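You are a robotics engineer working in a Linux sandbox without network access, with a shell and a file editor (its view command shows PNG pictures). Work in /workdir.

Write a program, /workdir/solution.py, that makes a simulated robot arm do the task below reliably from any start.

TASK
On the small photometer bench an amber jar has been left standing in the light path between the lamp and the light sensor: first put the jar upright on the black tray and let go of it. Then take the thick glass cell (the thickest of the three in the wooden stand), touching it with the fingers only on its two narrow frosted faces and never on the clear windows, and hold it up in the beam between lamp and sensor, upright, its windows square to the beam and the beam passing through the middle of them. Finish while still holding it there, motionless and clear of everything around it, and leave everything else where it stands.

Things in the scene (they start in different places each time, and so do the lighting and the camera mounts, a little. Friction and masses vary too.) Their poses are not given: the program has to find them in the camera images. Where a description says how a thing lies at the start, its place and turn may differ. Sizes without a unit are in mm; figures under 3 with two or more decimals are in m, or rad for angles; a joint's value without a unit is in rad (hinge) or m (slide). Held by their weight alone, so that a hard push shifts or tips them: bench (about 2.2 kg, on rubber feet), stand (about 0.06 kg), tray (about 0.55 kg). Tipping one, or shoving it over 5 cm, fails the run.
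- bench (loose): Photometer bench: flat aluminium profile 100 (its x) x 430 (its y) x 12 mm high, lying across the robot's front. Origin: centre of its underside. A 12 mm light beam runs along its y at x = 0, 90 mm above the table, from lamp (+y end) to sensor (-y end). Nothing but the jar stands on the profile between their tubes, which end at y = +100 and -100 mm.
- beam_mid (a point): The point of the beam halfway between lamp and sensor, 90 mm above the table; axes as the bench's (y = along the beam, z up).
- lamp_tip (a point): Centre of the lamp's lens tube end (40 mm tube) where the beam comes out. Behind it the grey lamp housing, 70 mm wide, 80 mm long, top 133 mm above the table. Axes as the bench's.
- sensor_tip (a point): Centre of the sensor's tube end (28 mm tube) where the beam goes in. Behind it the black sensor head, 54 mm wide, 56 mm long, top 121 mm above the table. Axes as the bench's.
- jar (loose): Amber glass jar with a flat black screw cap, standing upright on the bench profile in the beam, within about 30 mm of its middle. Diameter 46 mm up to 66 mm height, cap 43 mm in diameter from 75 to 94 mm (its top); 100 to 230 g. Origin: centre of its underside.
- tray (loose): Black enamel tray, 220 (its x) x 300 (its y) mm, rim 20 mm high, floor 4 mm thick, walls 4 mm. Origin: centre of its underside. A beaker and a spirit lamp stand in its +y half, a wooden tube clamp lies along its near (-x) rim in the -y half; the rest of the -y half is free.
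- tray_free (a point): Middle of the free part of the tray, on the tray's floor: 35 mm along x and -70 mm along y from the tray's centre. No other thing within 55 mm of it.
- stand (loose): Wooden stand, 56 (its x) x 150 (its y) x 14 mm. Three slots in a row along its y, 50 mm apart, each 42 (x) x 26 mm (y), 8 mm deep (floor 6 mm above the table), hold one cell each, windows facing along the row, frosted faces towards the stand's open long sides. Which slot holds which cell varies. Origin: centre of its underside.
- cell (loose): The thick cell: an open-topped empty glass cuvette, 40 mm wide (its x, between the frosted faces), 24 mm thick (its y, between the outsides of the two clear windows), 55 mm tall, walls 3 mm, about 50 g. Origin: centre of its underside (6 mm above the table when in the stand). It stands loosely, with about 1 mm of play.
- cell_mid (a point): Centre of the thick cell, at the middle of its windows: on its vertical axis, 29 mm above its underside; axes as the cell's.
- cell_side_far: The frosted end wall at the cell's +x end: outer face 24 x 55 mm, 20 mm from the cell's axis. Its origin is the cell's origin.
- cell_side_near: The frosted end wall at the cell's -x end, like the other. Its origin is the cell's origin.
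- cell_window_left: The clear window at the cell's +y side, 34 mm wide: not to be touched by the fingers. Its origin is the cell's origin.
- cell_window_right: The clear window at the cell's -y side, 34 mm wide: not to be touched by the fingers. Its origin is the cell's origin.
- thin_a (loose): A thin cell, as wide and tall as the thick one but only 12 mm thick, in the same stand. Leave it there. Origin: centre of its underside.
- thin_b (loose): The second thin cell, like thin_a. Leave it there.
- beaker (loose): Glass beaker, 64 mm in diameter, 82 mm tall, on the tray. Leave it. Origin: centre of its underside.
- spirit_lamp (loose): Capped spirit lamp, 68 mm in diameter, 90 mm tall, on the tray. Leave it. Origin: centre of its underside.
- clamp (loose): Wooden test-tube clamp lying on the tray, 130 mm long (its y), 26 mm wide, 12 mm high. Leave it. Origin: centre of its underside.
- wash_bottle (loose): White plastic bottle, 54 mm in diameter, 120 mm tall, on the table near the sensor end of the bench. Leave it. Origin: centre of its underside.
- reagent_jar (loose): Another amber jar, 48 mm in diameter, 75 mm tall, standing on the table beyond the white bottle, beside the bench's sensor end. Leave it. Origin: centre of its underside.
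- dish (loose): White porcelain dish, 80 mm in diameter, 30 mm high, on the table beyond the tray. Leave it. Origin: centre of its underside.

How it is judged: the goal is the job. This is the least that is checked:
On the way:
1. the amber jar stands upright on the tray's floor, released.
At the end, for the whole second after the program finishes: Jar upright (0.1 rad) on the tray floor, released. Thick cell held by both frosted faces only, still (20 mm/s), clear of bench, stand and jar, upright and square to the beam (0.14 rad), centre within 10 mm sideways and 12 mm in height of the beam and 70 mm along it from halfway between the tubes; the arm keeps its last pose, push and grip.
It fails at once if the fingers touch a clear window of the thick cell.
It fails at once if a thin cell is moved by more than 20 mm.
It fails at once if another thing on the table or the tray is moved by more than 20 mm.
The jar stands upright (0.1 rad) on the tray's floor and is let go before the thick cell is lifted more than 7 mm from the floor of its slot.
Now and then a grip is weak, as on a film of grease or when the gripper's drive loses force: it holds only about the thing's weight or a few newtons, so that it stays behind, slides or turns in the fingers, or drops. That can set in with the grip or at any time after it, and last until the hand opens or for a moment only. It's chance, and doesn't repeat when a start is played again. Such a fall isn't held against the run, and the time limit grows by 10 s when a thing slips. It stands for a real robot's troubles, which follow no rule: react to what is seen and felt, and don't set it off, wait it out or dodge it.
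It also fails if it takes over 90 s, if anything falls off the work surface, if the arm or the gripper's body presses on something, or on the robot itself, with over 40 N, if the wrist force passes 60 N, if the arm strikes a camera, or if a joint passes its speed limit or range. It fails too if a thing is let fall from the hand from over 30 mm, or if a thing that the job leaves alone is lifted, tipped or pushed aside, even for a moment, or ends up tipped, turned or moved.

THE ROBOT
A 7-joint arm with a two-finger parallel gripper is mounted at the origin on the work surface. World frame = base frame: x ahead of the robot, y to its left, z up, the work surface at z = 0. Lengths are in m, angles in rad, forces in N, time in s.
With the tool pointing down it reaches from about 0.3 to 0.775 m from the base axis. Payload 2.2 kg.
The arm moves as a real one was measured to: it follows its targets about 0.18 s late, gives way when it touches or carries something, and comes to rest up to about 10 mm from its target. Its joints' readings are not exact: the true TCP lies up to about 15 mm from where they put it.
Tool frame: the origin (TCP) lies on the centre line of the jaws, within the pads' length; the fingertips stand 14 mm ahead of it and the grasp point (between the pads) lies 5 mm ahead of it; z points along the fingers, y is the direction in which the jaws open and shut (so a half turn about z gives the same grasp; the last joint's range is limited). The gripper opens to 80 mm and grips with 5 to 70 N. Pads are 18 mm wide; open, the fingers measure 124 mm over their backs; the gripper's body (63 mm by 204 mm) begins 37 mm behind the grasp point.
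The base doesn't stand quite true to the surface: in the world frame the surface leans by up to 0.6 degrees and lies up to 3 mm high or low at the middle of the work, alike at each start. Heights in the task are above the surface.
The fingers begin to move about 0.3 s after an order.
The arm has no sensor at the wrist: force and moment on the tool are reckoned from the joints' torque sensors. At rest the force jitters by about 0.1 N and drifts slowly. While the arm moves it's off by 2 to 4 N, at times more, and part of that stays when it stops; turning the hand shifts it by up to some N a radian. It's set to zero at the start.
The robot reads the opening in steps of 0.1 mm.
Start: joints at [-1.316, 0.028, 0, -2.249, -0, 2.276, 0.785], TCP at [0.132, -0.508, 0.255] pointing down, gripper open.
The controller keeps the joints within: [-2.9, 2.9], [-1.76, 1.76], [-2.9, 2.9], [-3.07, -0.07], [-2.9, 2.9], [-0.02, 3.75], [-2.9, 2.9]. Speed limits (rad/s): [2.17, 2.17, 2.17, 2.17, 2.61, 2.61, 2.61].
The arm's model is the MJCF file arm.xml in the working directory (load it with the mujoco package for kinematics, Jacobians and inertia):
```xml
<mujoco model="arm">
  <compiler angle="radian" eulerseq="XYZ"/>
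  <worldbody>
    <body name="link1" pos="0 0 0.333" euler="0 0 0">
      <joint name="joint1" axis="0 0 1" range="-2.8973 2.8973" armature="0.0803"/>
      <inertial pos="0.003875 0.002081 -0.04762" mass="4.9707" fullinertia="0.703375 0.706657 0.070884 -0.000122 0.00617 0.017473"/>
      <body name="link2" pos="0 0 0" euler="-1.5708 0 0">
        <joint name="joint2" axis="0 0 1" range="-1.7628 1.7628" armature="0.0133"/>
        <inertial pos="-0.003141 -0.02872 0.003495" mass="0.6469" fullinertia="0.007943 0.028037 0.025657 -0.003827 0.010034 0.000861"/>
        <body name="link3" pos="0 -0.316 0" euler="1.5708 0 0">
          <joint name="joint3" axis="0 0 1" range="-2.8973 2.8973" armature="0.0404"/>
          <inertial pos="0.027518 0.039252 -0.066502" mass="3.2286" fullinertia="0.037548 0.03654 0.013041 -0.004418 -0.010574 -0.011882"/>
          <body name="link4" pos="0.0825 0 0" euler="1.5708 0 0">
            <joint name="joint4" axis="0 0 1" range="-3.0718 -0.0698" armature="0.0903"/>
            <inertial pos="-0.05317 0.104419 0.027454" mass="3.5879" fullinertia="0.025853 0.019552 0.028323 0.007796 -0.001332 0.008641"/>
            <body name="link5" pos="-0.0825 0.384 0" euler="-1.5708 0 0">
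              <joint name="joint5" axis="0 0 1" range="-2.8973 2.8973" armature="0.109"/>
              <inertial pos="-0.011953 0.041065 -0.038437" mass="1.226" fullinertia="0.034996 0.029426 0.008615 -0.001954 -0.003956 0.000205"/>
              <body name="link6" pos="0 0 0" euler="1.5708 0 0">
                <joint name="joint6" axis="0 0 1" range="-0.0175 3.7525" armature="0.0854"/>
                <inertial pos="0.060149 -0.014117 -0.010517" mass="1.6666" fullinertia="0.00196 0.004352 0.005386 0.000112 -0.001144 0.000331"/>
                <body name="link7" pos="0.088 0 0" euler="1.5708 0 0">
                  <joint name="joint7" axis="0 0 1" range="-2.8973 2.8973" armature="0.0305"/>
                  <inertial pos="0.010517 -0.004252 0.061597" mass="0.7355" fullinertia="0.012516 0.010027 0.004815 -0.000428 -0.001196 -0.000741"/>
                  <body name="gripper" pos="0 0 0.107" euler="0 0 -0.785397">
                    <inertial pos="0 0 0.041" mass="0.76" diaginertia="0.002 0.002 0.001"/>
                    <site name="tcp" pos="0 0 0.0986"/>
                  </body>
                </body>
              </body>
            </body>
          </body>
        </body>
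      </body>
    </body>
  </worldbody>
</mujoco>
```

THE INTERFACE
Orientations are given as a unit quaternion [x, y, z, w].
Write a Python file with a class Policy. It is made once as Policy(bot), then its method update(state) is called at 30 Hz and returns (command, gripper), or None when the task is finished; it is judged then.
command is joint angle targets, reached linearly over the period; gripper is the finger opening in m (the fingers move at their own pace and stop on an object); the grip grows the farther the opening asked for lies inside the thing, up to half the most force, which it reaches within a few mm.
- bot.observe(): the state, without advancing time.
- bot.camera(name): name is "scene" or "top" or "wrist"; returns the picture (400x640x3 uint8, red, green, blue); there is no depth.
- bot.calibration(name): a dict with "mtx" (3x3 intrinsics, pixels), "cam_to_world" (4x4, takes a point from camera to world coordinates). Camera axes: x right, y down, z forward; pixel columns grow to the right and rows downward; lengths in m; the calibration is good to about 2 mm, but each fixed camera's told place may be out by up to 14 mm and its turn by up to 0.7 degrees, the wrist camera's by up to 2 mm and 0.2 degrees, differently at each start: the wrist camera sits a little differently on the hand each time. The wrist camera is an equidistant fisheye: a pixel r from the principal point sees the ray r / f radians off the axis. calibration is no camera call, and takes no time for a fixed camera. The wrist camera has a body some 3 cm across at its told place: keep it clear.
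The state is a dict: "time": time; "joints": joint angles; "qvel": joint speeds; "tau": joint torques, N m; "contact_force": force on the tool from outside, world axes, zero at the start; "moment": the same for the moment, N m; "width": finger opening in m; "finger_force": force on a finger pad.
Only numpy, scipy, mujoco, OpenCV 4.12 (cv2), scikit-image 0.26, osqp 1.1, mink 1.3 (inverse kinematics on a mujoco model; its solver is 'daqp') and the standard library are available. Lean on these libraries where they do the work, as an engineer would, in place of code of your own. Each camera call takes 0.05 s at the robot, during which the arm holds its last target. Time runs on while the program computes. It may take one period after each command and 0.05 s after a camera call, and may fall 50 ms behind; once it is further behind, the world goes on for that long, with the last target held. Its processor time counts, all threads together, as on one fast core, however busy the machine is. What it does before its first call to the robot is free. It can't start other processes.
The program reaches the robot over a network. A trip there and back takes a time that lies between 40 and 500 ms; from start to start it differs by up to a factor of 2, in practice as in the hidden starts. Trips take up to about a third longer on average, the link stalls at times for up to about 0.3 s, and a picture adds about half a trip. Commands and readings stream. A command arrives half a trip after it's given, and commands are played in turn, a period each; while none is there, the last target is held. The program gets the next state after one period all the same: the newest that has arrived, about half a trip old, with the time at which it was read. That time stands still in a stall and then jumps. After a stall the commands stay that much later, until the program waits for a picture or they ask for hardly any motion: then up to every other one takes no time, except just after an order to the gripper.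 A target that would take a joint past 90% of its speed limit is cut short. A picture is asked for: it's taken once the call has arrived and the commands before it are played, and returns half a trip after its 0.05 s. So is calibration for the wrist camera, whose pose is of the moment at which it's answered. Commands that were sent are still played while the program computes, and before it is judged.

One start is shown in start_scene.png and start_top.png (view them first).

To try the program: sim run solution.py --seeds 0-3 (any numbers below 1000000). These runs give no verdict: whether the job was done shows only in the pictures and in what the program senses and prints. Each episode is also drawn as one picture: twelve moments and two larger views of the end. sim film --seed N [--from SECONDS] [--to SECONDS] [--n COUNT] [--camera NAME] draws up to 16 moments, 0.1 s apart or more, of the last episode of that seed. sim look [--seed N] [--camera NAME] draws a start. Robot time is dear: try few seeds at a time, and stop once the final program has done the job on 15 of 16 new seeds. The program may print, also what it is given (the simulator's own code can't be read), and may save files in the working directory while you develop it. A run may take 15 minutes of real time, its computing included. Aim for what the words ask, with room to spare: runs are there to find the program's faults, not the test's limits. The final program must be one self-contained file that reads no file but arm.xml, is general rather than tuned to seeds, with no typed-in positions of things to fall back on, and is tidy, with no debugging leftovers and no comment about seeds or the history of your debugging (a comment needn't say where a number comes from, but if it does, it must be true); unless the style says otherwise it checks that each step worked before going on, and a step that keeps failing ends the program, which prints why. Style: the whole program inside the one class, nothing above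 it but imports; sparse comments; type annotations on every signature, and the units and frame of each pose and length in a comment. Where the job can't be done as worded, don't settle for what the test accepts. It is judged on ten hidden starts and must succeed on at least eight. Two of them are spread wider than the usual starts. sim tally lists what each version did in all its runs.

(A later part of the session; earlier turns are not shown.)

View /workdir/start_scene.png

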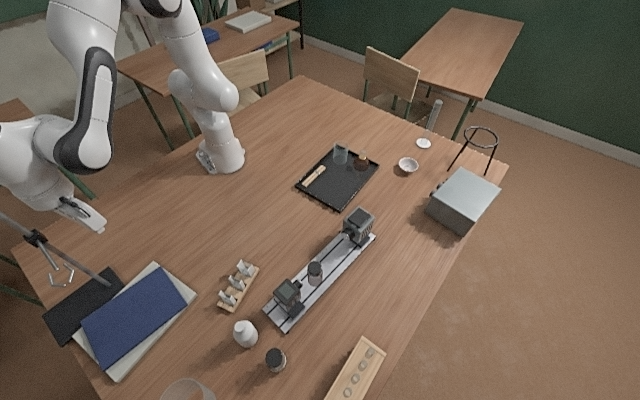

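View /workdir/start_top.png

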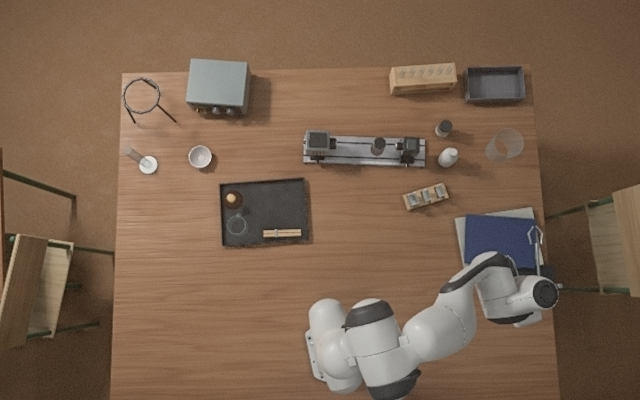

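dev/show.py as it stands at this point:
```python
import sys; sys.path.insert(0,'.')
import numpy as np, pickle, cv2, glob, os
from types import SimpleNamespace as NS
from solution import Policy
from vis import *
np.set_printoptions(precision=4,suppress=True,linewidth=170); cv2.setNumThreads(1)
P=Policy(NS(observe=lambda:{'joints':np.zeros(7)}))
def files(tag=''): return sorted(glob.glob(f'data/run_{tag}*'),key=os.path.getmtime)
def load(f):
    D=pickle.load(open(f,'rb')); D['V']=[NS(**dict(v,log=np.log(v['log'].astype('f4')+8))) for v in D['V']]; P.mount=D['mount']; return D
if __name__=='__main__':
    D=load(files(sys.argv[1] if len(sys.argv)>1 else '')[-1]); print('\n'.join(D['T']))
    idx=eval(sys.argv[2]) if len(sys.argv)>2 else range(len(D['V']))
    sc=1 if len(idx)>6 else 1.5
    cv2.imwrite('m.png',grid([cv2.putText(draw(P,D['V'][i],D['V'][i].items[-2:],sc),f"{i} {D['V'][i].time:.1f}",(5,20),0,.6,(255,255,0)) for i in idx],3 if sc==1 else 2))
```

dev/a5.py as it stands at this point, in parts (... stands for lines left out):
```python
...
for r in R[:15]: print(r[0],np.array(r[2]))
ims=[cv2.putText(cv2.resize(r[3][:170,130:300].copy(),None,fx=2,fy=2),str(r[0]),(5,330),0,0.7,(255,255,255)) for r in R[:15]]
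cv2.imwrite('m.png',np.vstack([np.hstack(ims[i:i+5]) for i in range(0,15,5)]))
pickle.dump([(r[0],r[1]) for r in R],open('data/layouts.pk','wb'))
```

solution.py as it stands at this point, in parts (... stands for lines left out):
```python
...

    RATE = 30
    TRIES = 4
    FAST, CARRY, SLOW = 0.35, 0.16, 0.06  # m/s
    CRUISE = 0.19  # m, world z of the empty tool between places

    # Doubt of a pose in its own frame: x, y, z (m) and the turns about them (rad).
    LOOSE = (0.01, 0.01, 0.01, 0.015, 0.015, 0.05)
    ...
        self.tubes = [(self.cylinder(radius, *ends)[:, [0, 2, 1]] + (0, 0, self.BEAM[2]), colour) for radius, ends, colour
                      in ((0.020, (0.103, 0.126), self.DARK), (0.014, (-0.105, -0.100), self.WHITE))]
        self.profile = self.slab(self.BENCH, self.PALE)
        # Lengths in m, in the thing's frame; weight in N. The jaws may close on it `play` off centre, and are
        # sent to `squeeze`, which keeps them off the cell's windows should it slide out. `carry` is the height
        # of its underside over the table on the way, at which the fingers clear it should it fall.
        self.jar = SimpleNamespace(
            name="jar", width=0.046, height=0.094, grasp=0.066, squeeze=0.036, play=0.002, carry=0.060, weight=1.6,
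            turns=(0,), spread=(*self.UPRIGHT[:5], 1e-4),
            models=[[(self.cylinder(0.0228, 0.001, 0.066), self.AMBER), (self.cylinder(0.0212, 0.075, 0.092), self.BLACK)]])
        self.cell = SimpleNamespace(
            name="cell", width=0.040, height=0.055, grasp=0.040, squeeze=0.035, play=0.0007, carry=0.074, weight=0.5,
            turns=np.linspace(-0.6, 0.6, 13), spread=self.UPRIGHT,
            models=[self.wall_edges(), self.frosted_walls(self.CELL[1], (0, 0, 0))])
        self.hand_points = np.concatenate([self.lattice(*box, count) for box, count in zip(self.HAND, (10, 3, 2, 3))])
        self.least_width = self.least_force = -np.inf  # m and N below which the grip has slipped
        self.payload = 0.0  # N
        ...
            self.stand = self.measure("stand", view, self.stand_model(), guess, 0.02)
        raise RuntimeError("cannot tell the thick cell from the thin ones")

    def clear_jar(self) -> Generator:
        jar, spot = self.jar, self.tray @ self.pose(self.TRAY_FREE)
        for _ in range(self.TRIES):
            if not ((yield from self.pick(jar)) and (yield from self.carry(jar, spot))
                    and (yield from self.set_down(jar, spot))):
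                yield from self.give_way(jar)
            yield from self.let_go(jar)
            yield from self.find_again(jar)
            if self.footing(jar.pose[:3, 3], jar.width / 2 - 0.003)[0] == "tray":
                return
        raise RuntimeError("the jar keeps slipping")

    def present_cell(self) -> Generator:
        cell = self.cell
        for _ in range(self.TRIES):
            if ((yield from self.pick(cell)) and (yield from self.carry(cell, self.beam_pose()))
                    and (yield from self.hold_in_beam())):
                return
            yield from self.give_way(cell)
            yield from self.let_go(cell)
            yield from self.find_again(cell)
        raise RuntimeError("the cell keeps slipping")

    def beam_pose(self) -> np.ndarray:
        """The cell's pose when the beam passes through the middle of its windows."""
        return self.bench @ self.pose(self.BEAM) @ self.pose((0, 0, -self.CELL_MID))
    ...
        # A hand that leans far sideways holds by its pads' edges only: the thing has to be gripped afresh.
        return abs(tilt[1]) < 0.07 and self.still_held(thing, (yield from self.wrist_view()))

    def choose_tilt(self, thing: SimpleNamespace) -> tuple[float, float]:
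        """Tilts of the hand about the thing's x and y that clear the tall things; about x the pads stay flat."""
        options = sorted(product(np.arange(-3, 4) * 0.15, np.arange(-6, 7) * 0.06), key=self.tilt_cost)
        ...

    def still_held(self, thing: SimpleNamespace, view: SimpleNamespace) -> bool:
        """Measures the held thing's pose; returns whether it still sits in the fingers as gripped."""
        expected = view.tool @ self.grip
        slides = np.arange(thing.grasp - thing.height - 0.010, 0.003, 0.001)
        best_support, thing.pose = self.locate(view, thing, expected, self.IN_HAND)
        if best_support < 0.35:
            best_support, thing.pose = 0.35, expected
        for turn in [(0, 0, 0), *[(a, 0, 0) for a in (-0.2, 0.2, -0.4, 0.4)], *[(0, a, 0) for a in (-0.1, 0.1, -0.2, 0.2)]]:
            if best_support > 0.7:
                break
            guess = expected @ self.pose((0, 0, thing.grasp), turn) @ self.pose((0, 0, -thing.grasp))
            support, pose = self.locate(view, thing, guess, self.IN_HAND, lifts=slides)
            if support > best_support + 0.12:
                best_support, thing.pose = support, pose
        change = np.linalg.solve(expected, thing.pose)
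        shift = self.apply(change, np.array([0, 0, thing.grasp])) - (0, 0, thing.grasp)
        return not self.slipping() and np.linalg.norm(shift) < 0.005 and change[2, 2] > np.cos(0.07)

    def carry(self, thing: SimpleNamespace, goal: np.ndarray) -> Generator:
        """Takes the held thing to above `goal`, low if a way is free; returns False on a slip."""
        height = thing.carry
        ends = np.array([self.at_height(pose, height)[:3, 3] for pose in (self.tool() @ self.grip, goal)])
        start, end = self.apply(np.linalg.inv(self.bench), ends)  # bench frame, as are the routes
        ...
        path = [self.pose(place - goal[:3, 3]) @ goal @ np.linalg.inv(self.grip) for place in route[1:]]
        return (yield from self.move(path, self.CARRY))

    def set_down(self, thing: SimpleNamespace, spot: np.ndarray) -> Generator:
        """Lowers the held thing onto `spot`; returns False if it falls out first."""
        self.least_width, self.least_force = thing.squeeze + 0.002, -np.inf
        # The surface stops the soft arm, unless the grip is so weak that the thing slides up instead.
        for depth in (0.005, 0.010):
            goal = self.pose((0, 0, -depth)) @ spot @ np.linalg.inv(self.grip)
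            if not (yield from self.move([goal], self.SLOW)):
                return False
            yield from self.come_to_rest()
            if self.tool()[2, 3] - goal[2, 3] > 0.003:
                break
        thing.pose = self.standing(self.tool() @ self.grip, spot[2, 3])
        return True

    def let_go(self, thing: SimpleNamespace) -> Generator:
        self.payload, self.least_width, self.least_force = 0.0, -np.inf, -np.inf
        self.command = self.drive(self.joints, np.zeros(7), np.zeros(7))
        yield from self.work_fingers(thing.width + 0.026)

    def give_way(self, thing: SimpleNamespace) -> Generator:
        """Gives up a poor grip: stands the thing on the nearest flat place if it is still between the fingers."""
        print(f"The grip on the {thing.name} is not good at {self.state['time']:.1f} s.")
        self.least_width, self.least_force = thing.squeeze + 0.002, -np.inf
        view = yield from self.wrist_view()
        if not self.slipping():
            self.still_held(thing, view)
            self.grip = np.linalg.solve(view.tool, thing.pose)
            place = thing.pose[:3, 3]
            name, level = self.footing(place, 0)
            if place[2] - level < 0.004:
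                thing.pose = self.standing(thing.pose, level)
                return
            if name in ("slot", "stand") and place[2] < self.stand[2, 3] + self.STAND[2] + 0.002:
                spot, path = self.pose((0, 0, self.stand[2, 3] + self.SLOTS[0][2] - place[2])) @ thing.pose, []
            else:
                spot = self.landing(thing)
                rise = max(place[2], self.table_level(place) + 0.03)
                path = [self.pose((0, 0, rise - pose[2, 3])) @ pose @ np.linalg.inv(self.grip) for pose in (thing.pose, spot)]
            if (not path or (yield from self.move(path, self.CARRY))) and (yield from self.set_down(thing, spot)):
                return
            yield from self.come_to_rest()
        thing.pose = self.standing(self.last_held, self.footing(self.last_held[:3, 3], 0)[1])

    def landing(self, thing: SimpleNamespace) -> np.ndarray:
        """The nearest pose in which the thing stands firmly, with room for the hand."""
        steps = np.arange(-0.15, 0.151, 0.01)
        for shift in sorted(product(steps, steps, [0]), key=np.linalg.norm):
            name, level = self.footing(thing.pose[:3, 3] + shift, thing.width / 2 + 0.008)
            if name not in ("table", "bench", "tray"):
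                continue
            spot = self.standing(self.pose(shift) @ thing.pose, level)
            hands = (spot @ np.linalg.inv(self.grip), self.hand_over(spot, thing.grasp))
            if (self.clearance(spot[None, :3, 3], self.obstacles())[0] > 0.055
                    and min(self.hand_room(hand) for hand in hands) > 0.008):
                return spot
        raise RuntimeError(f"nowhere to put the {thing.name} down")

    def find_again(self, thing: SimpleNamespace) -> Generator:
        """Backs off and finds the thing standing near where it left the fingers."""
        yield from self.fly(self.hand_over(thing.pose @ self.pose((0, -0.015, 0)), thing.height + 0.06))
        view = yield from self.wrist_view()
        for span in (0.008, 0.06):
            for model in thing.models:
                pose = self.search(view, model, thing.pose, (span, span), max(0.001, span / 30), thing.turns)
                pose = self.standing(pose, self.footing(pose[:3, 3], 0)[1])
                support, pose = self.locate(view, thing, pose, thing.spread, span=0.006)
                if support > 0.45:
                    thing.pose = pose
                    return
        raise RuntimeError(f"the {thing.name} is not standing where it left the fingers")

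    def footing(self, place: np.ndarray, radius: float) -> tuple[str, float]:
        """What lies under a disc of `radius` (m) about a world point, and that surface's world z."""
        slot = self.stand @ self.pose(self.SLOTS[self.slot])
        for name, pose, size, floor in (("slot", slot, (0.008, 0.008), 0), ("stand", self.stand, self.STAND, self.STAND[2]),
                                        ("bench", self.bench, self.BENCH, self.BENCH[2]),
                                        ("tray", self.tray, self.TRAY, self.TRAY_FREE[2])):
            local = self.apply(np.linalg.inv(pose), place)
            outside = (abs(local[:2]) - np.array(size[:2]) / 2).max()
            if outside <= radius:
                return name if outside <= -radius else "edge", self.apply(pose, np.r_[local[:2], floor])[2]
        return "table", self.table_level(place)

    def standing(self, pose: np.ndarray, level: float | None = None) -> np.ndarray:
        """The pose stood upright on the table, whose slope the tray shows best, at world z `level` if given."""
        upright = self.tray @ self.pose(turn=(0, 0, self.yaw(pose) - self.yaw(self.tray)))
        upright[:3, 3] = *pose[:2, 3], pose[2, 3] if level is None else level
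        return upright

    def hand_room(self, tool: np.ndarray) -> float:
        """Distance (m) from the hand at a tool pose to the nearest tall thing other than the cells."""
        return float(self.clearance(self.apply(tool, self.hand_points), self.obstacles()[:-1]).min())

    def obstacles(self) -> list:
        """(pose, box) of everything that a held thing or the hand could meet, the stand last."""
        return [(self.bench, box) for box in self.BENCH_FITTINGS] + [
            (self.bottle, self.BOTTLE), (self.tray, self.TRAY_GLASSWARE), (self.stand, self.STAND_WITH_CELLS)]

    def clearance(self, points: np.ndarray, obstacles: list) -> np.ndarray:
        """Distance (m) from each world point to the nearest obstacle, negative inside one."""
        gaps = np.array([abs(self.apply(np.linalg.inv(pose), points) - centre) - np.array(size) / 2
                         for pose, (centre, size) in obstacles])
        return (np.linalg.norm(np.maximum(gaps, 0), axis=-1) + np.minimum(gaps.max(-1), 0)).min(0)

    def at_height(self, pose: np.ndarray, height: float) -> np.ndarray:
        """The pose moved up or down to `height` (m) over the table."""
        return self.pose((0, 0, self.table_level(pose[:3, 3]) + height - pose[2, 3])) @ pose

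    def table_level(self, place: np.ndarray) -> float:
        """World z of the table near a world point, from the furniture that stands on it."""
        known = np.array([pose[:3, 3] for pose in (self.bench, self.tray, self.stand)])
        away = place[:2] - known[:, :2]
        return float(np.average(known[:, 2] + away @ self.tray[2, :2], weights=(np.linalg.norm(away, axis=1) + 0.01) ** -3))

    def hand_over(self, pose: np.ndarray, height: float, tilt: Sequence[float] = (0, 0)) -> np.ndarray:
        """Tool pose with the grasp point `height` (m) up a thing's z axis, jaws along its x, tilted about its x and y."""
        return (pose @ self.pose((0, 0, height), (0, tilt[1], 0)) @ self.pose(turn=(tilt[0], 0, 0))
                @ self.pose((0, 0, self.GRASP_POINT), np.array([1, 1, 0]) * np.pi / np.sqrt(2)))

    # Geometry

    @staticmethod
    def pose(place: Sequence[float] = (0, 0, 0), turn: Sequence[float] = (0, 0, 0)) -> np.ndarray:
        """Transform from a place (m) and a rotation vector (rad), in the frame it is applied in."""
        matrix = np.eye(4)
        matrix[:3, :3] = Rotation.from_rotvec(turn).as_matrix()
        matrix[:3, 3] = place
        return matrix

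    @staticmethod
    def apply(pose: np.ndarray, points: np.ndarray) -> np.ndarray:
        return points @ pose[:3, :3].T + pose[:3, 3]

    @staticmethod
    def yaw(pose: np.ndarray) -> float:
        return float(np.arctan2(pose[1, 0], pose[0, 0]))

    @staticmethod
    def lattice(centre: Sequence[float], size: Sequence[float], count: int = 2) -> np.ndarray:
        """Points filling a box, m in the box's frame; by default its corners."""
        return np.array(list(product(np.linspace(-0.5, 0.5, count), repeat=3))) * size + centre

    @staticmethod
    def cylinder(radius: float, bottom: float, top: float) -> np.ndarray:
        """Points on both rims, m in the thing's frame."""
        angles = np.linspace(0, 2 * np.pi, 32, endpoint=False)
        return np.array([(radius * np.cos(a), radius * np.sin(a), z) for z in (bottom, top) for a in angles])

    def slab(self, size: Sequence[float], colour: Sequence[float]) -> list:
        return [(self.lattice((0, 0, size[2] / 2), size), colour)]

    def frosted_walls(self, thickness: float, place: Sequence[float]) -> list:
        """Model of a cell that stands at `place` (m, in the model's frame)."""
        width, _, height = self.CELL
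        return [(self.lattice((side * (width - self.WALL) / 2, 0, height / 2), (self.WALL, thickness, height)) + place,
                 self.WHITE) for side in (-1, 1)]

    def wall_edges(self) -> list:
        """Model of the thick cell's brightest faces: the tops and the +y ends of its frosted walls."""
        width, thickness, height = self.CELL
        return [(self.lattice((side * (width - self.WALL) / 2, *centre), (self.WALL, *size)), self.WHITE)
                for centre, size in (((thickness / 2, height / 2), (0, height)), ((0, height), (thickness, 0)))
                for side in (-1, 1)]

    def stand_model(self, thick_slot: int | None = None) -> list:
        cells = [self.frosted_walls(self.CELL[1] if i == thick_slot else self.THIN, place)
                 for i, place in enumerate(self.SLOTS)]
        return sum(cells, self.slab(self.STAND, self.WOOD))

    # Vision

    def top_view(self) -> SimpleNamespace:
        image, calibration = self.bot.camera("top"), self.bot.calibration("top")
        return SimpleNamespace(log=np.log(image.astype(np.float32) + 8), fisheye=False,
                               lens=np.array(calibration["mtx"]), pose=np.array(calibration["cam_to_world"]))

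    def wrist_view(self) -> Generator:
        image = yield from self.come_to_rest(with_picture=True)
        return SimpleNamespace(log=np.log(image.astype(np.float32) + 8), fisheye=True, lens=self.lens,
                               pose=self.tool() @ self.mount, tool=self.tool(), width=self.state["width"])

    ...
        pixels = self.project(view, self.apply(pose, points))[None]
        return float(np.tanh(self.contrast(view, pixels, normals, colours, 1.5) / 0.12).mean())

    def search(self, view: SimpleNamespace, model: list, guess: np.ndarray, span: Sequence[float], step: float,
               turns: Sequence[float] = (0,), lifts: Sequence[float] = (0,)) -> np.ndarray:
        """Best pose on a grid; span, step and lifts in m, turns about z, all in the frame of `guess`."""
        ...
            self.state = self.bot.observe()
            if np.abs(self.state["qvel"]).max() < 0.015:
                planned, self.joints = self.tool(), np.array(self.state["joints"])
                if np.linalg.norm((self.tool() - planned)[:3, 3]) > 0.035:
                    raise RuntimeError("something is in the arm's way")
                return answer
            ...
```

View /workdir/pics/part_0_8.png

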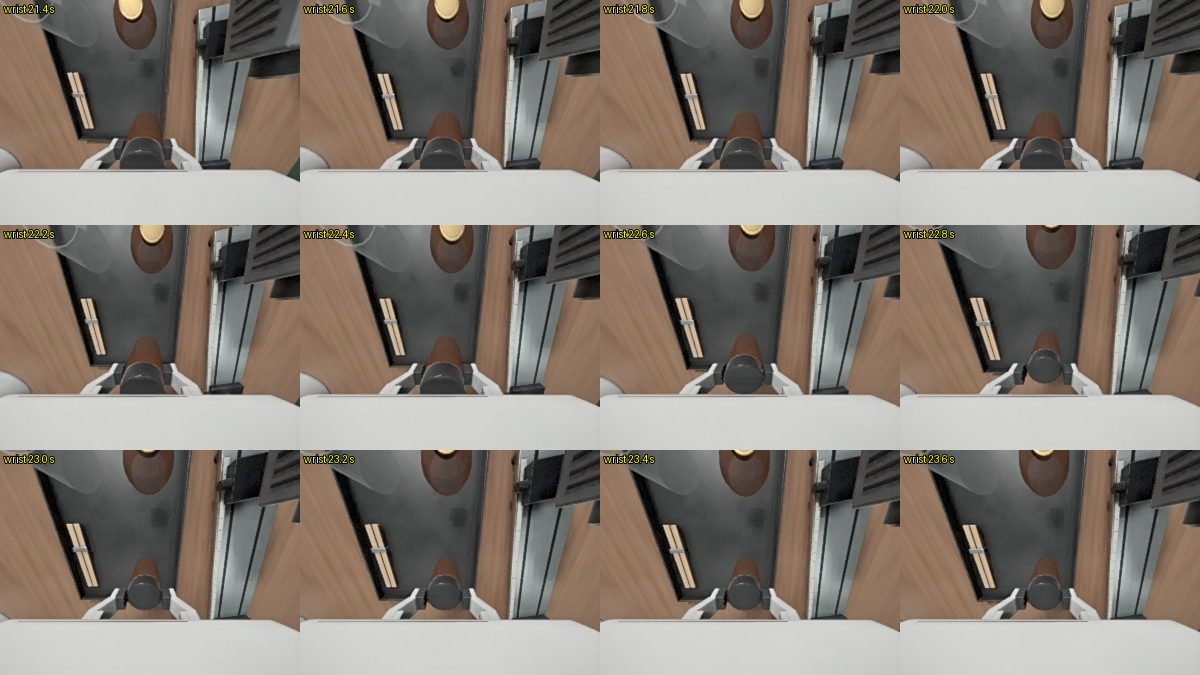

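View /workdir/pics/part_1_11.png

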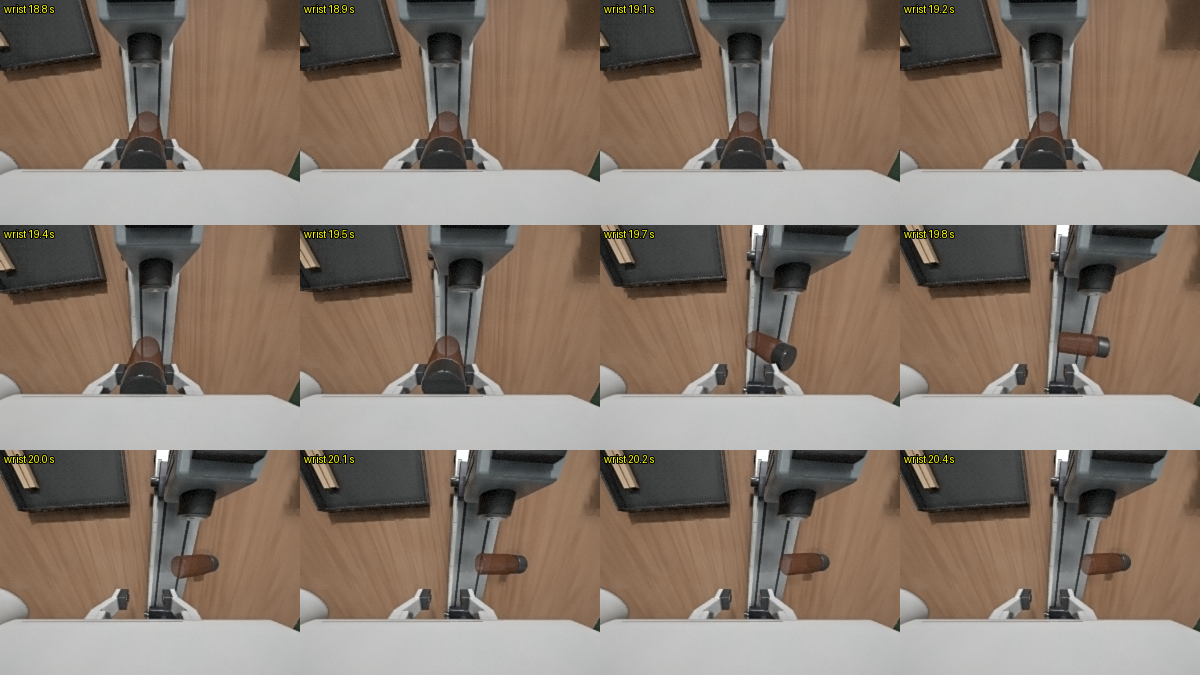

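```bash
cd /workdir; cp solution.py dev/v1.py; cat > dev/e4.py <<'E'
exec(open('dev/ed.py').read())
rep('0.35, 0.16, 0.06  # m/s','0.35, 0.28, 0.06  # m/s')
rep('''    CRUISE = 0.19  # m, world z of the empty tool between places
''','''    CRUISE, SWING = 0.19, 0.27  # m, world z of the tool when it travels upright, and when it swings round
''')
rep('''    IN_HAND = ''','''    LYING = (0.004, 0.003, 0.004, 0.04, 0.08, 1e-4)
    IN_HAND = ''')
between('        # Lengths in m, in the thing','        self.hand_points','''        # Lengths in m, in the thing's frame; weight in N. The jaws may close on it `play` off centre, and are
        # sent to `squeeze`, which keeps them off the cell's windows should it slide out. `carry` is the height
        # of its underside over the table on the way, at which the fingers clear it should it fall.
        jar_model = [(self.cylinder(0.0228, 0.001, 0.066), self.AMBER), (self.cylinder(0.0212, 0.075, 0.092), self.BLACK)]
        self.jar = SimpleNamespace(
            name="jar", width=0.046, depth=0.046, height=0.094, grasp=0.066, lying_grasp=0.083, squeeze=0.036,
            play=0.002, carry=0.060, weight=1.6, spread=(*self.UPRIGHT[:5], 1e-4), bulk=jar_model, models=[jar_model])
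        self.cell = SimpleNamespace(
            name="cell", width=0.040, depth=0.024, height=0.055, grasp=0.040, lying_grasp=0.040, squeeze=0.035,
            play=0.0007, carry=0.074, weight=0.5, spread=self.UPRIGHT, bulk=self.slab(self.CELL, self.PALE),
            models=[self.wall_edges(), self.frosted_walls(self.CELL[1], (0, 0, 0))])
''')
between('    def clear_jar(','    def beam_pose(','''    def clear_jar(self) -> Generator:
        jar, spot = self.jar, self.tray @ self.pose(self.TRAY_FREE)
        for _ in range(self.TRIES):
            if not ((yield from self.take(jar)) and (yield from self.carry(jar, spot))
                    and self.still_held(jar, (yield from self.wrist_view())) and (yield from self.set_down(jar, spot))):
                yield from self.give_way(jar)
            yield from self.let_go(jar)
            yield from self.see_standing(jar)
            if self.footing(jar.pose[:3, 3], jar.width / 2 - 0.003)[0] == "tray":
                return
        raise RuntimeError("the jar keeps slipping")

    def present_cell(self) -> Generator:
        cell = self.cell
        for _ in range(self.TRIES):
            if ((yield from self.take(cell)) and (yield from self.carry(cell, self.beam_pose()))
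                    and (yield from self.hold_in_beam())):
                return
            yield from self.give_way(cell)
            yield from self.let_go(cell)
            yield from self.see_standing(cell)
        raise RuntimeError("the cell keeps slipping")

''')
between('    def pick(','    def choose_tilt(','''    def take(self, thing: SimpleNamespace) -> Generator:
        """Picks up a standing thing; returns whether it is held squarely."""
        tilt = self.choose_tilt(thing)
        self.opening = min(self.OPEN, thing.width + 0.026 + 0.03 * abs(tilt[1]))
        hold = self.hand_over(np.eye(4), thing.grasp, tilt)
        hover = thing.height - thing.grasp + 0.026
        yield from self.fly(self.raised(thing.pose @ hold, hover))
        held = yield from self.pick(thing, hold, hover, thing.spread)
        # A hand that leans far sideways holds by its pads' edges only: the thing has to be gripped afresh.
        return held and abs(tilt[1]) < 0.07

    def pick(self, thing: SimpleNamespace, hold: np.ndarray, hover: float, spread: Sequence[float]) -> Generator:
        """From `hover` (m) above `hold` (the tool in the thing's frame): grips; returns whether the thing comes along."""
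        for attempt in range(5):
            view = yield from self.wrist_view()
            support, thing.pose = self.locate(view, thing, thing.pose, spread, span=0.007 * (attempt == 0))
            if support < 0.35:
                raise RuntimeError(f"the {thing.name} is not where it was seen")
            grasp = thing.pose @ hold
            error = np.linalg.solve(grasp, view.tool)  # the tool in its goal's frame
            allowed = np.array([0.002, thing.play, 0.003]) * (1 + attempt / 4)
            if (abs(error[:3, 3]) < allowed).all() and abs(self.yaw(error)) < 0.02:
                break
            yield from self.move([self.raised(grasp, hover), grasp] if attempt == 0 else [grasp], self.SLOW)
        else:
            raise RuntimeError(f"the hand does not centre on the {thing.name}")

        yield from self.work_fingers(thing.squeeze)
        self.least_width, self.least_force = max(self.state["width"] - 0.001, thing.squeeze + 0.002), 20
        self.grip = np.linalg.solve(view.tool, thing.pose)  # the thing in the tool frame
        self.last_held = thing.pose
        if self.slipping():
            return False
        self.payload = thing.weight
        return ((yield from self.move([self.raised(view.tool, 0.013)], self.SLOW))
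                and self.still_held(thing, (yield from self.wrist_view())))

''')
between('        expected = view.tool @ self.grip','        best_support, thing.pose = self.locate','''        expected = view.tool @ self.grip
        pivot = self.apply(np.linalg.inv(self.grip), np.array([0, 0, self.GRASP_POINT]))  # thing's frame
        slides = np.arange(pivot[2] - thing.height - 0.010, 0.003, 0.001)
''')
rep('expected @ self.pose((0, 0, thing.grasp), turn) @ self.pose((0, 0, -thing.grasp))','expected @ self.pose(pivot, turn) @ self.pose(-pivot)')
between('        shift = self.apply(change','    def carry(','''        shift = np.linalg.norm(self.apply(change, pivot) - pivot)
        return not self.slipping() and shift < 0.005 and change[2, 2] > np.cos(0.07)

''')
between('        height = thing.carry','    def set_down(','''        here = self.tool() @ self.grip
        ends = np.array([(*pose[:2, 3], self.table_level(pose[:3, 3]) + thing.carry) for pose in (here, goal)])
        start, end = self.apply(np.linalg.inv(self.bench), ends)  # bench frame
        routes = [[start, end]]
        for lane in (-0.10, -0.13, -0.17):
            entry, leave = (lane, *start[1:]), (lane, *end[1:])
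            routes += [[start, entry, end], [start, leave, end], [start, entry, leave, end]]
        routes = [self.apply(self.bench, np.array(route)) for route in routes]
        in_the_way = [(pose, box) for pose, box in self.obstacles() if box[1][2] > thing.carry - 0.005]
        needed = min(0.07, self.clearance(ends, in_the_way).min() - 0.002)
        free = [route for route in routes
                if self.clearance(np.linspace(route[:-1], route[1:], 30).reshape(-1, 3), in_the_way).min() > needed]
        lengths = [np.linalg.norm(np.diff(route, axis=0), axis=1).sum() for route in free]
        over = ends + (0, 0, 0.15 - thing.carry)
        first, *rest = free[int(np.argmin(lengths))] if free else (*over, ends[1])
        path = [self.pose(first - here[:3, 3]) @ here] + [self.pose(place - goal[:3, 3]) @ goal for place in rest]
        return (yield from self.move([pose @ np.linalg.inv(self.grip) for pose in path], self.CARRY))

''')
between('    def set_down(','    def footing(','''    def set_down(self, thing: SimpleNamespace, spot: np.ndarray) -> Generator:
        """Lowers the held thing onto `spot`; returns False if it slips first."""
        touch = spot @ np.linalg.inv(self.grip)
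        above = self.raised(touch, min(0.015, self.tool()[2, 3] - touch[2, 3]))
        # The surface stops the soft arm, unless the grip is so weak that the thing slides up instead.
        for path, speed in (([above, self.raised(touch, -0.005)], 2 * self.SLOW), ([self.raised(touch, -0.010)], self.SLOW)):
            if not (yield from self.move(path, speed)):
                return False
            yield from self.come_to_rest()
            if self.tool()[2, 3] - path[-1][2, 3] > 0.003:
                break
        thing.pose = self.standing(self.tool() @ self.grip, spot[2, 3])
        return True

    def let_go(self, thing: SimpleNamespace) -> Generator:
        self.payload, self.least_width, self.least_force = 0.0, -np.inf, -np.inf
        self.command = self.drive(self.joints, np.zeros(7), np.zeros(7))
        yield from self.work_fingers(thing.width + 0.026)

    # Recovery

    def accept_any_grip(self, thing: SimpleNamespace) -> None:
        """From here on only the thing's loss counts as a slip."""
        self.least_width, self.least_force = thing.squeeze + 0.002, 0.02

    def give_way(self, thing: SimpleNamespace) -> Generator:
        """Gives up a poor grip: stands the thing on the nearest flat place if it is still between the fingers."""
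        print(f"The grip on the {thing.name} is not good at {self.state['time']:.1f} s.")
        self.accept_any_grip(thing)
        view = yield from self.wrist_view()
        if not self.slipping():
            self.still_held(thing, view)
            self.grip = np.linalg.solve(view.tool, thing.pose)
            place = thing.pose[:3, 3]
            name, level = self.footing(place, 0)
            squarely = self.hand_room(self.hand_over(thing.pose, thing.grasp)) > 0.005 or abs(self.grip[1, 2]) < 0.07
            if place[2] - level < 0.004:
                thing.pose = self.standing(thing.pose, level)
                return
            if name == "slot" and place[2] - level < 0.016 and squarely:
                spot, path = self.raised(thing.pose, level - place[2]), []
            else:
                spot = self.landing(thing)
                height = max(place[2], self.table_level(place) + 0.03)
                path = [self.raised(pose, height - pose[2, 3]) @ np.linalg.inv(self.grip) for pose in (thing.pose, spot)]
            if (not path or (yield from self.move(path, 2 * self.SLOW))) and (yield from self.set_down(thing, spot)):
                return
            yield from self.come_to_rest()
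        thing.pose = self.standing(self.last_held, self.footing(self.last_held[:3, 3], 0)[1])

    def landing(self, thing: SimpleNamespace) -> np.ndarray:
        """The nearest pose in which the thing stands firmly, with room for the hand."""
        steps = np.arange(-0.15, 0.151, 0.01)
        for shift in sorted(product(steps, steps, [0]), key=np.linalg.norm):
            level = self.free_level(thing, thing.pose[:3, 3] + shift)
            if level is not None:
                spot = self.standing(self.pose(shift) @ thing.pose, level)
                hands = (spot @ np.linalg.inv(self.grip), self.hand_over(spot, thing.grasp))
                if min(self.hand_room(hand) for hand in hands) > 0.008:
                    return spot
        raise RuntimeError(f"nowhere to put the {thing.name} down")

    def free_level(self, thing: SimpleNamespace, place: np.ndarray) -> float | None:
        """World z of the surface under a world point, if it is flat and free for the thing."""
        name, level = self.footing(place, thing.width / 2 + 0.008)
        if name == "tray":  # the clamp lies along the tray's -x rim
            flat = self.apply(np.linalg.inv(self.tray), place)[0] > 0
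        else:
            flat = name in ("table", "bench")
        return level if flat and self.clearance(np.array([[*place[:2], level]]), self.obstacles())[0] > 0.055 else None

    def see_standing(self, thing: SimpleNamespace) -> Generator:
        """Backs off and finds the thing near where it left the fingers; stands it up if it has toppled."""
        for _ in range(2):
            yield from self.fly(self.hand_over(thing.pose @ self.pose((0, -0.015, 0)), thing.height + 0.05))
            support, pose = self.locate((yield from self.wrist_view()), thing, thing.pose, thing.spread, span=0.008)
            if support < 0.62:
                yield from self.fly(self.hand_over(thing.pose @ self.pose((0, -0.03, 0)), 0.22))
                support, pose = self.look_around(thing, (yield from self.wrist_view()))
            if support < 0.4:
                raise RuntimeError(f"the {thing.name} is nowhere near where it left the fingers")
            thing.pose = pose
            if pose[2, 2] > 0.9:
                return
            yield from self.stand_up(thing)
        raise RuntimeError(f"the {thing.name} does not stay standing")

    def look_around(self, thing: SimpleNamespace, view: SimpleNamespace) -> tuple[float, np.ndarray]:
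        """Support and pose of the thing wherever it stands or lies; lying, its y axis points up."""
        # the lying thing in an upright frame under its middle
        laid = self.pose((0, 0, thing.depth / 2), (np.pi / 2, 0, 0)) @ self.pose((0, 0, -thing.height / 2))
        half_turn = np.arange(-np.pi / 2, np.pi / 2, np.pi / 12)
        found = []
        for rest, spread, turns in ((np.eye(4), thing.spread, half_turn if thing is self.cell else [0]),
                                    (laid, self.LYING, half_turn if thing is self.cell else np.r_[half_turn, half_turn + np.pi])):
            bulk = [(self.apply(rest, corners), colour) for corners, colour in thing.bulk]
            for pose in self.candidates(view, bulk, thing.pose, (0.13, 0.13), 0.005, turns)[:3]:
                pose[2, 3] = self.footing(pose[:3, 3], 0)[1]
                pose = self.search(view, bulk, pose, (0.008, 0.008), 0.002, (-0.13, 0, 0.13) if len(turns) > 1 else [0])
                pose = self.fit(view, thing.bulk, pose @ rest, spread)
                if self.footing(pose[:3, 3], 0)[0] != "stand":
                    found.append(self.locate(view, thing, pose, spread, span=0.002))
        if not found:
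            return 0.0, thing.pose
        support, pose = found[int(np.argmax([support for support, _ in found]))]
        if pose[2, 2] > 0.9:
            return support, self.standing(pose)
        ends = self.project(view, self.apply(pose, np.array([[(0, 0, 0.0015), (0, 0, thing.height)]])))
        floor, mouth = self.sample(view.log[..., 2], ends)[0]
        if thing is self.cell and mouth > floor:  # the cell's floor is the brighter end
            pose = pose @ self.pose((0, 0, thing.height), (0, np.pi, 0))
        return support, pose

    def stand_up(self, thing: SimpleNamespace) -> Generator:
        """Grips the lying thing with a slanted hand and stands it on a free place."""
        print(f"The {thing.name} has toppled.")
        hold, over_thing, spot, over_spot = self.plan_stand_up(thing)
        yield from self.swing(over_thing)
        yield from self.move([self.raised(thing.pose @ hold, 0.045)], self.FAST)
        held = yield from self.pick(thing, hold, 0.045, self.LYING)
        if held:
            self.accept_any_grip(thing)
            held = ((yield from self.move([self.aloft(self.tool())], self.FAST)) and (yield from self.swing(over_spot))
                    and (yield from self.move([self.raised(spot, 0.03) @ np.linalg.inv(self.grip)], self.FAST))
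                    and (yield from self.set_down(thing, spot)))
        if not held:
            yield from self.come_to_rest()
            thing.pose = self.standing(self.last_held, self.footing(self.last_held[:3, 3], 0)[1])
        yield from self.let_go(thing)
        yield from self.move([self.aloft(self.tool())], self.FAST)
        upright = self.joints_for(self.hand_over(thing.pose, thing.height + 0.05))
        if upright is None:
            raise RuntimeError(f"the {thing.name} is out of the arm's reach")
        yield from self.swing(upright)

    def plan_stand_up(self, thing: SimpleNamespace) -> tuple[np.ndarray, ...]:
        """The tool in the thing's frame, the joints above the thing, its standing pose and the joints above that."""
        places = [self.apply(self.bench, np.array([x, y, 0])) for x in (-0.14, -0.2, 0) for y in np.linspace(-0.15, 0.15, 5)]
        places.sort(key=(lambda place: np.linalg.norm(place - thing.pose[:3, 3])))
        if thing is self.jar:
            places.insert(0, self.apply(self.tray, np.array(self.TRAY_FREE)))
        levels = [self.free_level(thing, place) for place in places]
        spots = [self.standing(self.pose(place), level) @ self.pose(turn=(0, 0, turn))
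                 for place, level in zip(places, levels) if level is not None for turn in np.arange(0.2, 6.2, np.pi / 6)]
        lift = self.pose((0, max(0, 0.016 - thing.depth / 2), 0))  # keeps the fingertips off the surface
        for slant, flip in product((0.8, 1.0, 1.2, 1.4, 1.57), (0, np.pi)):
            hold = lift @ self.hand_over(np.eye(4), thing.lying_grasp, (-slant, 0)) @ self.pose(turn=(0, 0, flip))
            over_thing = self.joints_for(thing.pose @ hold)
            for spot in spots if over_thing is not None else []:
                over_spot = self.joints_for(spot @ hold)
                if over_spot is not None and self.hand_room(self.hand_over(spot, thing.grasp)) > 0.008:
                    return hold, over_thing, spot, over_spot
        raise RuntimeError(f"the hand cannot get at the toppled {thing.name}")

    def joints_for(self, tool: np.ndarray) -> np.ndarray | None:
        """Joints at swinging height above a tool pose, if the arm can go down to it without touching anything."""
        hand = self.apply(tool, self.hand_points)
        jaws = self.hand_points[:, 0] ** 2 + self.hand_points[:, 2] ** 2 < 0.035 ** 2
        table = self.table_level(tool[:3, 3])
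        obstacles = self.obstacles() + [(self.bench, ((0, 0, 0.006), self.BENCH)), (self.tray, ((0, 0, 0.01), self.TRAY))]
        if (self.clearance(hand[~jaws], obstacles).min() < 0.005 or hand[~jaws, 2].min() < table + 0.008
                or self.clearance(hand[jaws], self.obstacles()).min() < 0.003):
            return None
        bearing = np.arctan2(tool[1, 3], tool[0, 3])
        twist = (bearing - np.arctan2(tool[1, 1], tool[0, 1]) + 0.75 * np.pi) % (2 * np.pi) - np.pi
        joints, track = np.array([bearing, 0.2, 0, -2.0, 0, 2.2, np.clip(twist, -2.8, 2.8)]), []
        for rise in np.linspace(self.SWING - tool[2, 3], 0, 4):
            joints, miss = self.solve(self.raised(tool, rise), joints, 6 if track else 15)
            if miss > 0.001 or abs(joints - self.arm.jnt_range.T).min() < 0.1:
                return None
            track.append(joints)
        links = np.array([self.solver.data.body(name).xpos for name in ("link4", "link6", "link7", "gripper")])
        arm = np.linspace(links[:-1], links[1:], 5).reshape(-1, 3)
        clear = min(self.clearance(arm, obstacles).min(), arm[:, 2].min() - table) > 0.07
        return track[0] if clear and np.hypot(*links[1:, :2].T).min() > 0.24 else None

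    # The bench, the tray and the stand

''')
between('        upright = self.tray @ self.pose(turn','        upright[:3, 3] =','''        turn = (self.yaw(pose) - self.yaw(self.tray) + np.pi / 2) % np.pi - np.pi / 2  # a half turn changes nothing
        upright = self.tray @ self.pose(turn=(0, 0, turn))
''')
between('    def at_height(','    def table_level(','''    def raised(self, pose: np.ndarray, rise: float) -> np.ndarray:
        """The pose moved up by `rise` (m), square to the table."""
        return self.pose(self.tray[:3, 2] * rise) @ pose

    def aloft(self, tool: np.ndarray) -> np.ndarray:
        return self.raised(tool, self.SWING - tool[2, 3])

''')
between('    def search(','    def fit(','''    def candidates(self, view: SimpleNamespace, model: list, guess: np.ndarray, span: Sequence[float], step: float,
                   turns: Sequence[float] = (0,), lifts: Sequence[float] = (0,)) -> list[np.ndarray]:
        """For each turn about z its best pose on a grid, best first; span, step, lifts in m in the frame of `guess`."""
        axes = [np.arange(-int(half / step), int(half / step) + 1) * step for half in span]
        shifts = np.array(list(product(*axes, lifts))) @ guess[:3, :3].T
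        poses, scores = [guess], [-np.inf]
        for turn in turns:
            pose = guess @ self.pose(turn=(0, 0, turn))
            points, normals, colours = self.outline(view, model, pose)
            if len(points) < 10:
                continue
            some = slice(None, None, len(points) // (100 if len(turns) < 12 else 50) + 1)
            world = self.apply(pose, points[some])
            gap = max(1.5, step * view.lens[0, 0] / np.linalg.norm(world.mean(0) - view.pose[:3, 3]))
            steps = self.contrast(view, self.project(view, world + shifts[:, None]), normals[some], colours[some], gap)
            score = np.tanh(steps / 0.2).mean(1)
            poses.append(self.pose(shifts[score.argmax()]) @ pose)
            scores.append(score.max())
        return [poses[i] for i in np.argsort(scores)[::-1]][:max(1, len(poses) - 1)]

    def search(self, view: SimpleNamespace, model: list, guess: np.ndarray, span: Sequence[float], step: float,
               turns: Sequence[float] = (0,), lifts: Sequence[float] = (0,)) -> np.ndarray:
        return self.candidates(view, model, guess, span, step, turns, lifts)[0]

''')
between('    def plan(','    def fly(','''    def solve(self, goal: np.ndarray, joints: np.ndarray, steps: int) -> tuple[np.ndarray, float]:
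        """Joints near the given ones for a tool pose, and what they miss it by (m and rad)."""
        self.solver.update(joints)
        self.reach_task.set_target(mink.SE3.from_matrix(goal))
        for _ in range(steps):
            step = mink.solve_ik(self.solver, [self.reach_task, self.elbow_task], 1, "daqp", 1e-4, limits=self.limits)
            self.solver.integrate_inplace(step / max(1, abs(step).max() / 0.3), 1)
        return self.solver.q, float(np.linalg.norm(self.reach_task.compute_error(self.solver)))

    def move(self, path: Sequence[np.ndarray], speed: float) -> Generator:
        """Takes the tool along straight legs through poses at `speed` (m/s); returns False on a slip."""
        poses = np.array([self.tool(), *path])
        places, turns = poses[:, :3, 3], Rotation.from_matrix(poses[:, :3, :3])
        legs = np.diff(places, axis=0)
        durations = np.max([np.linalg.norm(legs, axis=1) / speed, abs(legs[:, 2]) / max(self.SLOW, speed / 2),
                            (turns[1:] * turns[:-1].inv()).magnitude() / min(1.4, 8 * speed),
                            np.full(len(legs), 0.1)], axis=0)
        knots = np.r_[0, np.cumsum(durations)]
        times = np.linspace(0, knots[-1], int(knots[-1] * self.RATE) + 2)[1:]
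        track = [self.joints]
        for time, turn in zip(times, Slerp(knots, turns)(times).as_rotvec()):
            joints, miss = self.solve(self.pose([np.interp(time, knots, axis) for axis in places.T], turn), track[-1], 2)
            track.append(joints)
        if miss > 0.003:
            raise RuntimeError("a place is out of the arm's reach")
        return (yield from self.follow(np.array(track), 3 if speed < self.CARRY else 4))

    def swing(self, joints: np.ndarray) -> Generator:
        """Goes to other joints on the straight way in joint space; returns False on a slip."""
        seconds = max(0.3, (abs(joints - self.joints) / (0.7, 0.7, 0.7, 0.8, 1.4, 1.4, 1.6)).max())
        return (yield from self.follow(np.linspace(self.joints, joints, int(seconds * self.RATE)), 5))

    def follow(self, track: np.ndarray, blur: int) -> Generator:
        """Plays joint angles, one a period, smoothed over `blur` periods; stops and returns False on a slip."""
        periods = np.r_[0, np.cumsum(np.maximum(1, abs(np.diff(track, axis=0)).max(1) * self.RATE / self.JOINT_SPEED))]
        times = np.arange(-3 * blur, periods[-1] + 3 * blur + 1)
        track = np.transpose([np.interp(times, periods, joint) for joint in track.T])
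        track = gaussian_filter1d(track, blur, axis=0, mode="nearest", truncate=3)
        speeds = np.gradient(track, axis=0) * self.RATE
        for joints, speed, acceleration in zip(track, speeds, np.gradient(speeds, axis=0) * self.RATE):
            if self.slipping():
                break
            self.joints, self.command = joints, self.drive(joints, speed, acceleration)
            yield
        self.command = self.drive(self.joints, np.zeros(7), np.zeros(7))
        yield from self.wait(0.1)
        return not self.slipping()

''')
rep('    CRUISE, SWING','    JOINT_SPEED = 1.7  # rad/s\n    CRUISE, SWING')
rep('[:3, 3]) > 0.035','[:3, 3]) > 0.05')
save()
E
python dev/e4.py; cat > dev/a12.py <<'E'
from show import *
import time
from scipy.spatial.transform import Rotation as R
def s(T): return (np.r_[T[:3,3],R.from_matrix(T[:3,:3]).as_euler('xyz')]*1000).round(1)
ims=[]
for tag,idx,th,start in (('480_284',(-3,),P.cell,(.484,-.123,.008)),('530_174',(-1,),P.jar,(.665,-.052,.02)),('395_259',(-1,),P.jar,(.524,.102,.018))):
    D=load(files(tag)[-1]); V=D['V']; P.stand=V[0].items[0][1]; P.slot=0
    i=[k for k,v in enumerate(V) if len(v.items)==2 and len(v.items[0][0])==1][0]; P.tray=V[i-1].items[0][1]; P.bench=V[i].items[0][1]; P.bottle=P.pose((.6,-.39,0))
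    for i in idx:
        th.pose=P.standing(P.pose(start)); t=time.time(); sup,p=P.look_around(th,V[i]); print(tag,sup,s(p),p[:3,2],time.time()-t)
        ims.append(draw(P,V[i],[(th.models[0],p)],1)); th.pose=p; t=time.time()
        try: h,a,sp,b=P.plan_stand_up(th); print(h[:3,2],h[:3,0],a,s(sp),b,time.time()-t)
        except RuntimeError as e: print(e,time.time()-t)
cv2.imwrite('m.png',grid(ims,3))
L=pickle.load(open('data/layouts.pk','rb')); rng=np.random.default_rng(0)
for th in (P.jar,P.cell):
  ok=0;T=[];fails=[]
  for k in range(40):
    sd,o=L[rng.integers(130)]; P.bench,P.stand,P.tray=[P.pose((*o[k][1:3],0),(0,0,o[k][3])) for k in ('bench','stand','tray')]
    a,b=((P.bench,P.tray@P.pose(P.TRAY_FREE)) if th is P.jar else (P.stand,P.bench)); u=rng.uniform(.1,.9); c=a[:3,3]*(1-u)+b[:3,3]*u
    if P.clearance(c[None],P.obstacles())[0]<.04 or P.footing(c,.01)[0]=='edge': continue
    c[2]=P.footing(c,0)[1]; yaw=rng.uniform(-3.14,3.14) if th is P.jar else np.pi+rng.uniform(-.7,.7)
    th.pose=P.pose(c,(0,0,yaw))@P.pose((0,0,th.depth/2),(np.pi/2,0,0))@P.pose((0,0,-th.height/2)); t=time.time()
    try: h=P.plan_stand_up(th)[0]; ok+=1
    except RuntimeError: fails.append((P.apply(np.linalg.inv(P.bench),c).round(2)[:2].tolist(),round(yaw,1),round(time.time()-t,1)))
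    T.append(time.time()-t)
  print(th.name,ok,len(T),np.round(T,1),fails)
E
python dev/a12.py
```

View /workdir/m.png

```text
480_284 0.815681708721032 [  475.5  -120.7    21.6  1588.8    12.9 -3066.6] [-0.0746  0.997  -0.018 ] 0.40409183502197266
[ 0.     -0.8415 -0.5403] [ 0.     -0.5403  0.8415] [ 0.0074 -0.1312  0.     -2.4383 -0.7587  2.207  -0.3536] [ 473.3  -69.6    9.1  -10.8   17.8 1770.6] [-0.1238 -0.2718 -0.     -2.6547  2.2716  2.7938 -1.7077] 0.04496908187866211
530_174 0.702539697676305 [ 668.5  -42.4   39.7 1510.6   14.  3041.2] [0.0992 0.9932 0.0602] 0.4443204402923584
the hand cannot get at the toppled jar 0.012034893035888672
395_259 0.7761542886998979 [ 557.6   92.1   37.1 1615.7    3.5 1486.7] [ 0.9954 -0.0841 -0.0449] 0.5115823745727539
[ 0.     -0.8415 -0.5403] [ 0.      0.5403 -0.8415] [ 0.0949  0.8992  0.     -0.8254  0.1114  1.1185 -2.1587] [  391.3   306.7     2.8     6.4     8.  -2941.6] [ 0.4075 -0.0714 -0.     -2.4656  1.2845  2.1182  1.6674] 0.028089284896850586
jar 17 31 [0.  0.1 0.  0.  0.  0.1 0.  0.2 0.  0.  0.  0.  0.  0.  0.  0.  0.  0.1 0.  0.  0.  0.  0.  0.  0.1 0.  0.  0.  0.  0.  0. ] [([-0.03, 0.01], -3.0, 0.0), ([-0.03, 0.01], 2.2, 0.0), ([-0.02, 0.01], -2.4, 0.0), ([-0.12, 0.1], 3.1, 0.0), ([-0.12, 0.11], 0.9, 0.0), ([-0.07, 0.26], 0.2, 0.0), ([-0.12, 0.15], 2.4, 0.0), ([-0.11, 0.08], 0.6, 0.0), ([-0.15, 0.08], -2.8, 0.1), ([-0.11, 0.3], -0.4, 0.1), ([-0.08, 0.09], 0.8, 0.0), ([-0.07, 0.07], 1.5, 0.0), ([-0.14, 0.12], -2.4, 0.0), ([-0.11, 0.2], 2.7, 0.0)]
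cell 8 20 [0.1 0.  0.  0.  0.  0.  0.1 0.  0.  0.  0.  0.  0.  0.  0.1 0.  0.1 0.  0.  0. ] [([-0.07, -0.29], 3.6, 0.0), ([-0.13, -0.17], 3.1, 0.0), ([-0.08, -0.07], 2.5, 0.0), ([-0.07, -0.07], 3.7, 0.0), ([-0.03, -0.26], 3.0, 0.1), ([-0.09, -0.17], 3.2, 0.0), ([-0.13, -0.11], 3.6, 0.0), ([-0.08, -0.17], 3.3, 0.0), ([-0.17, -0.09], 3.7, 0.0), ([-0.06, -0.09], 3.0, 0.0), ([-0.07, -0.22], 2.8, 0.0), ([-0.14, -0.14], 2.9, 0.0)]
```

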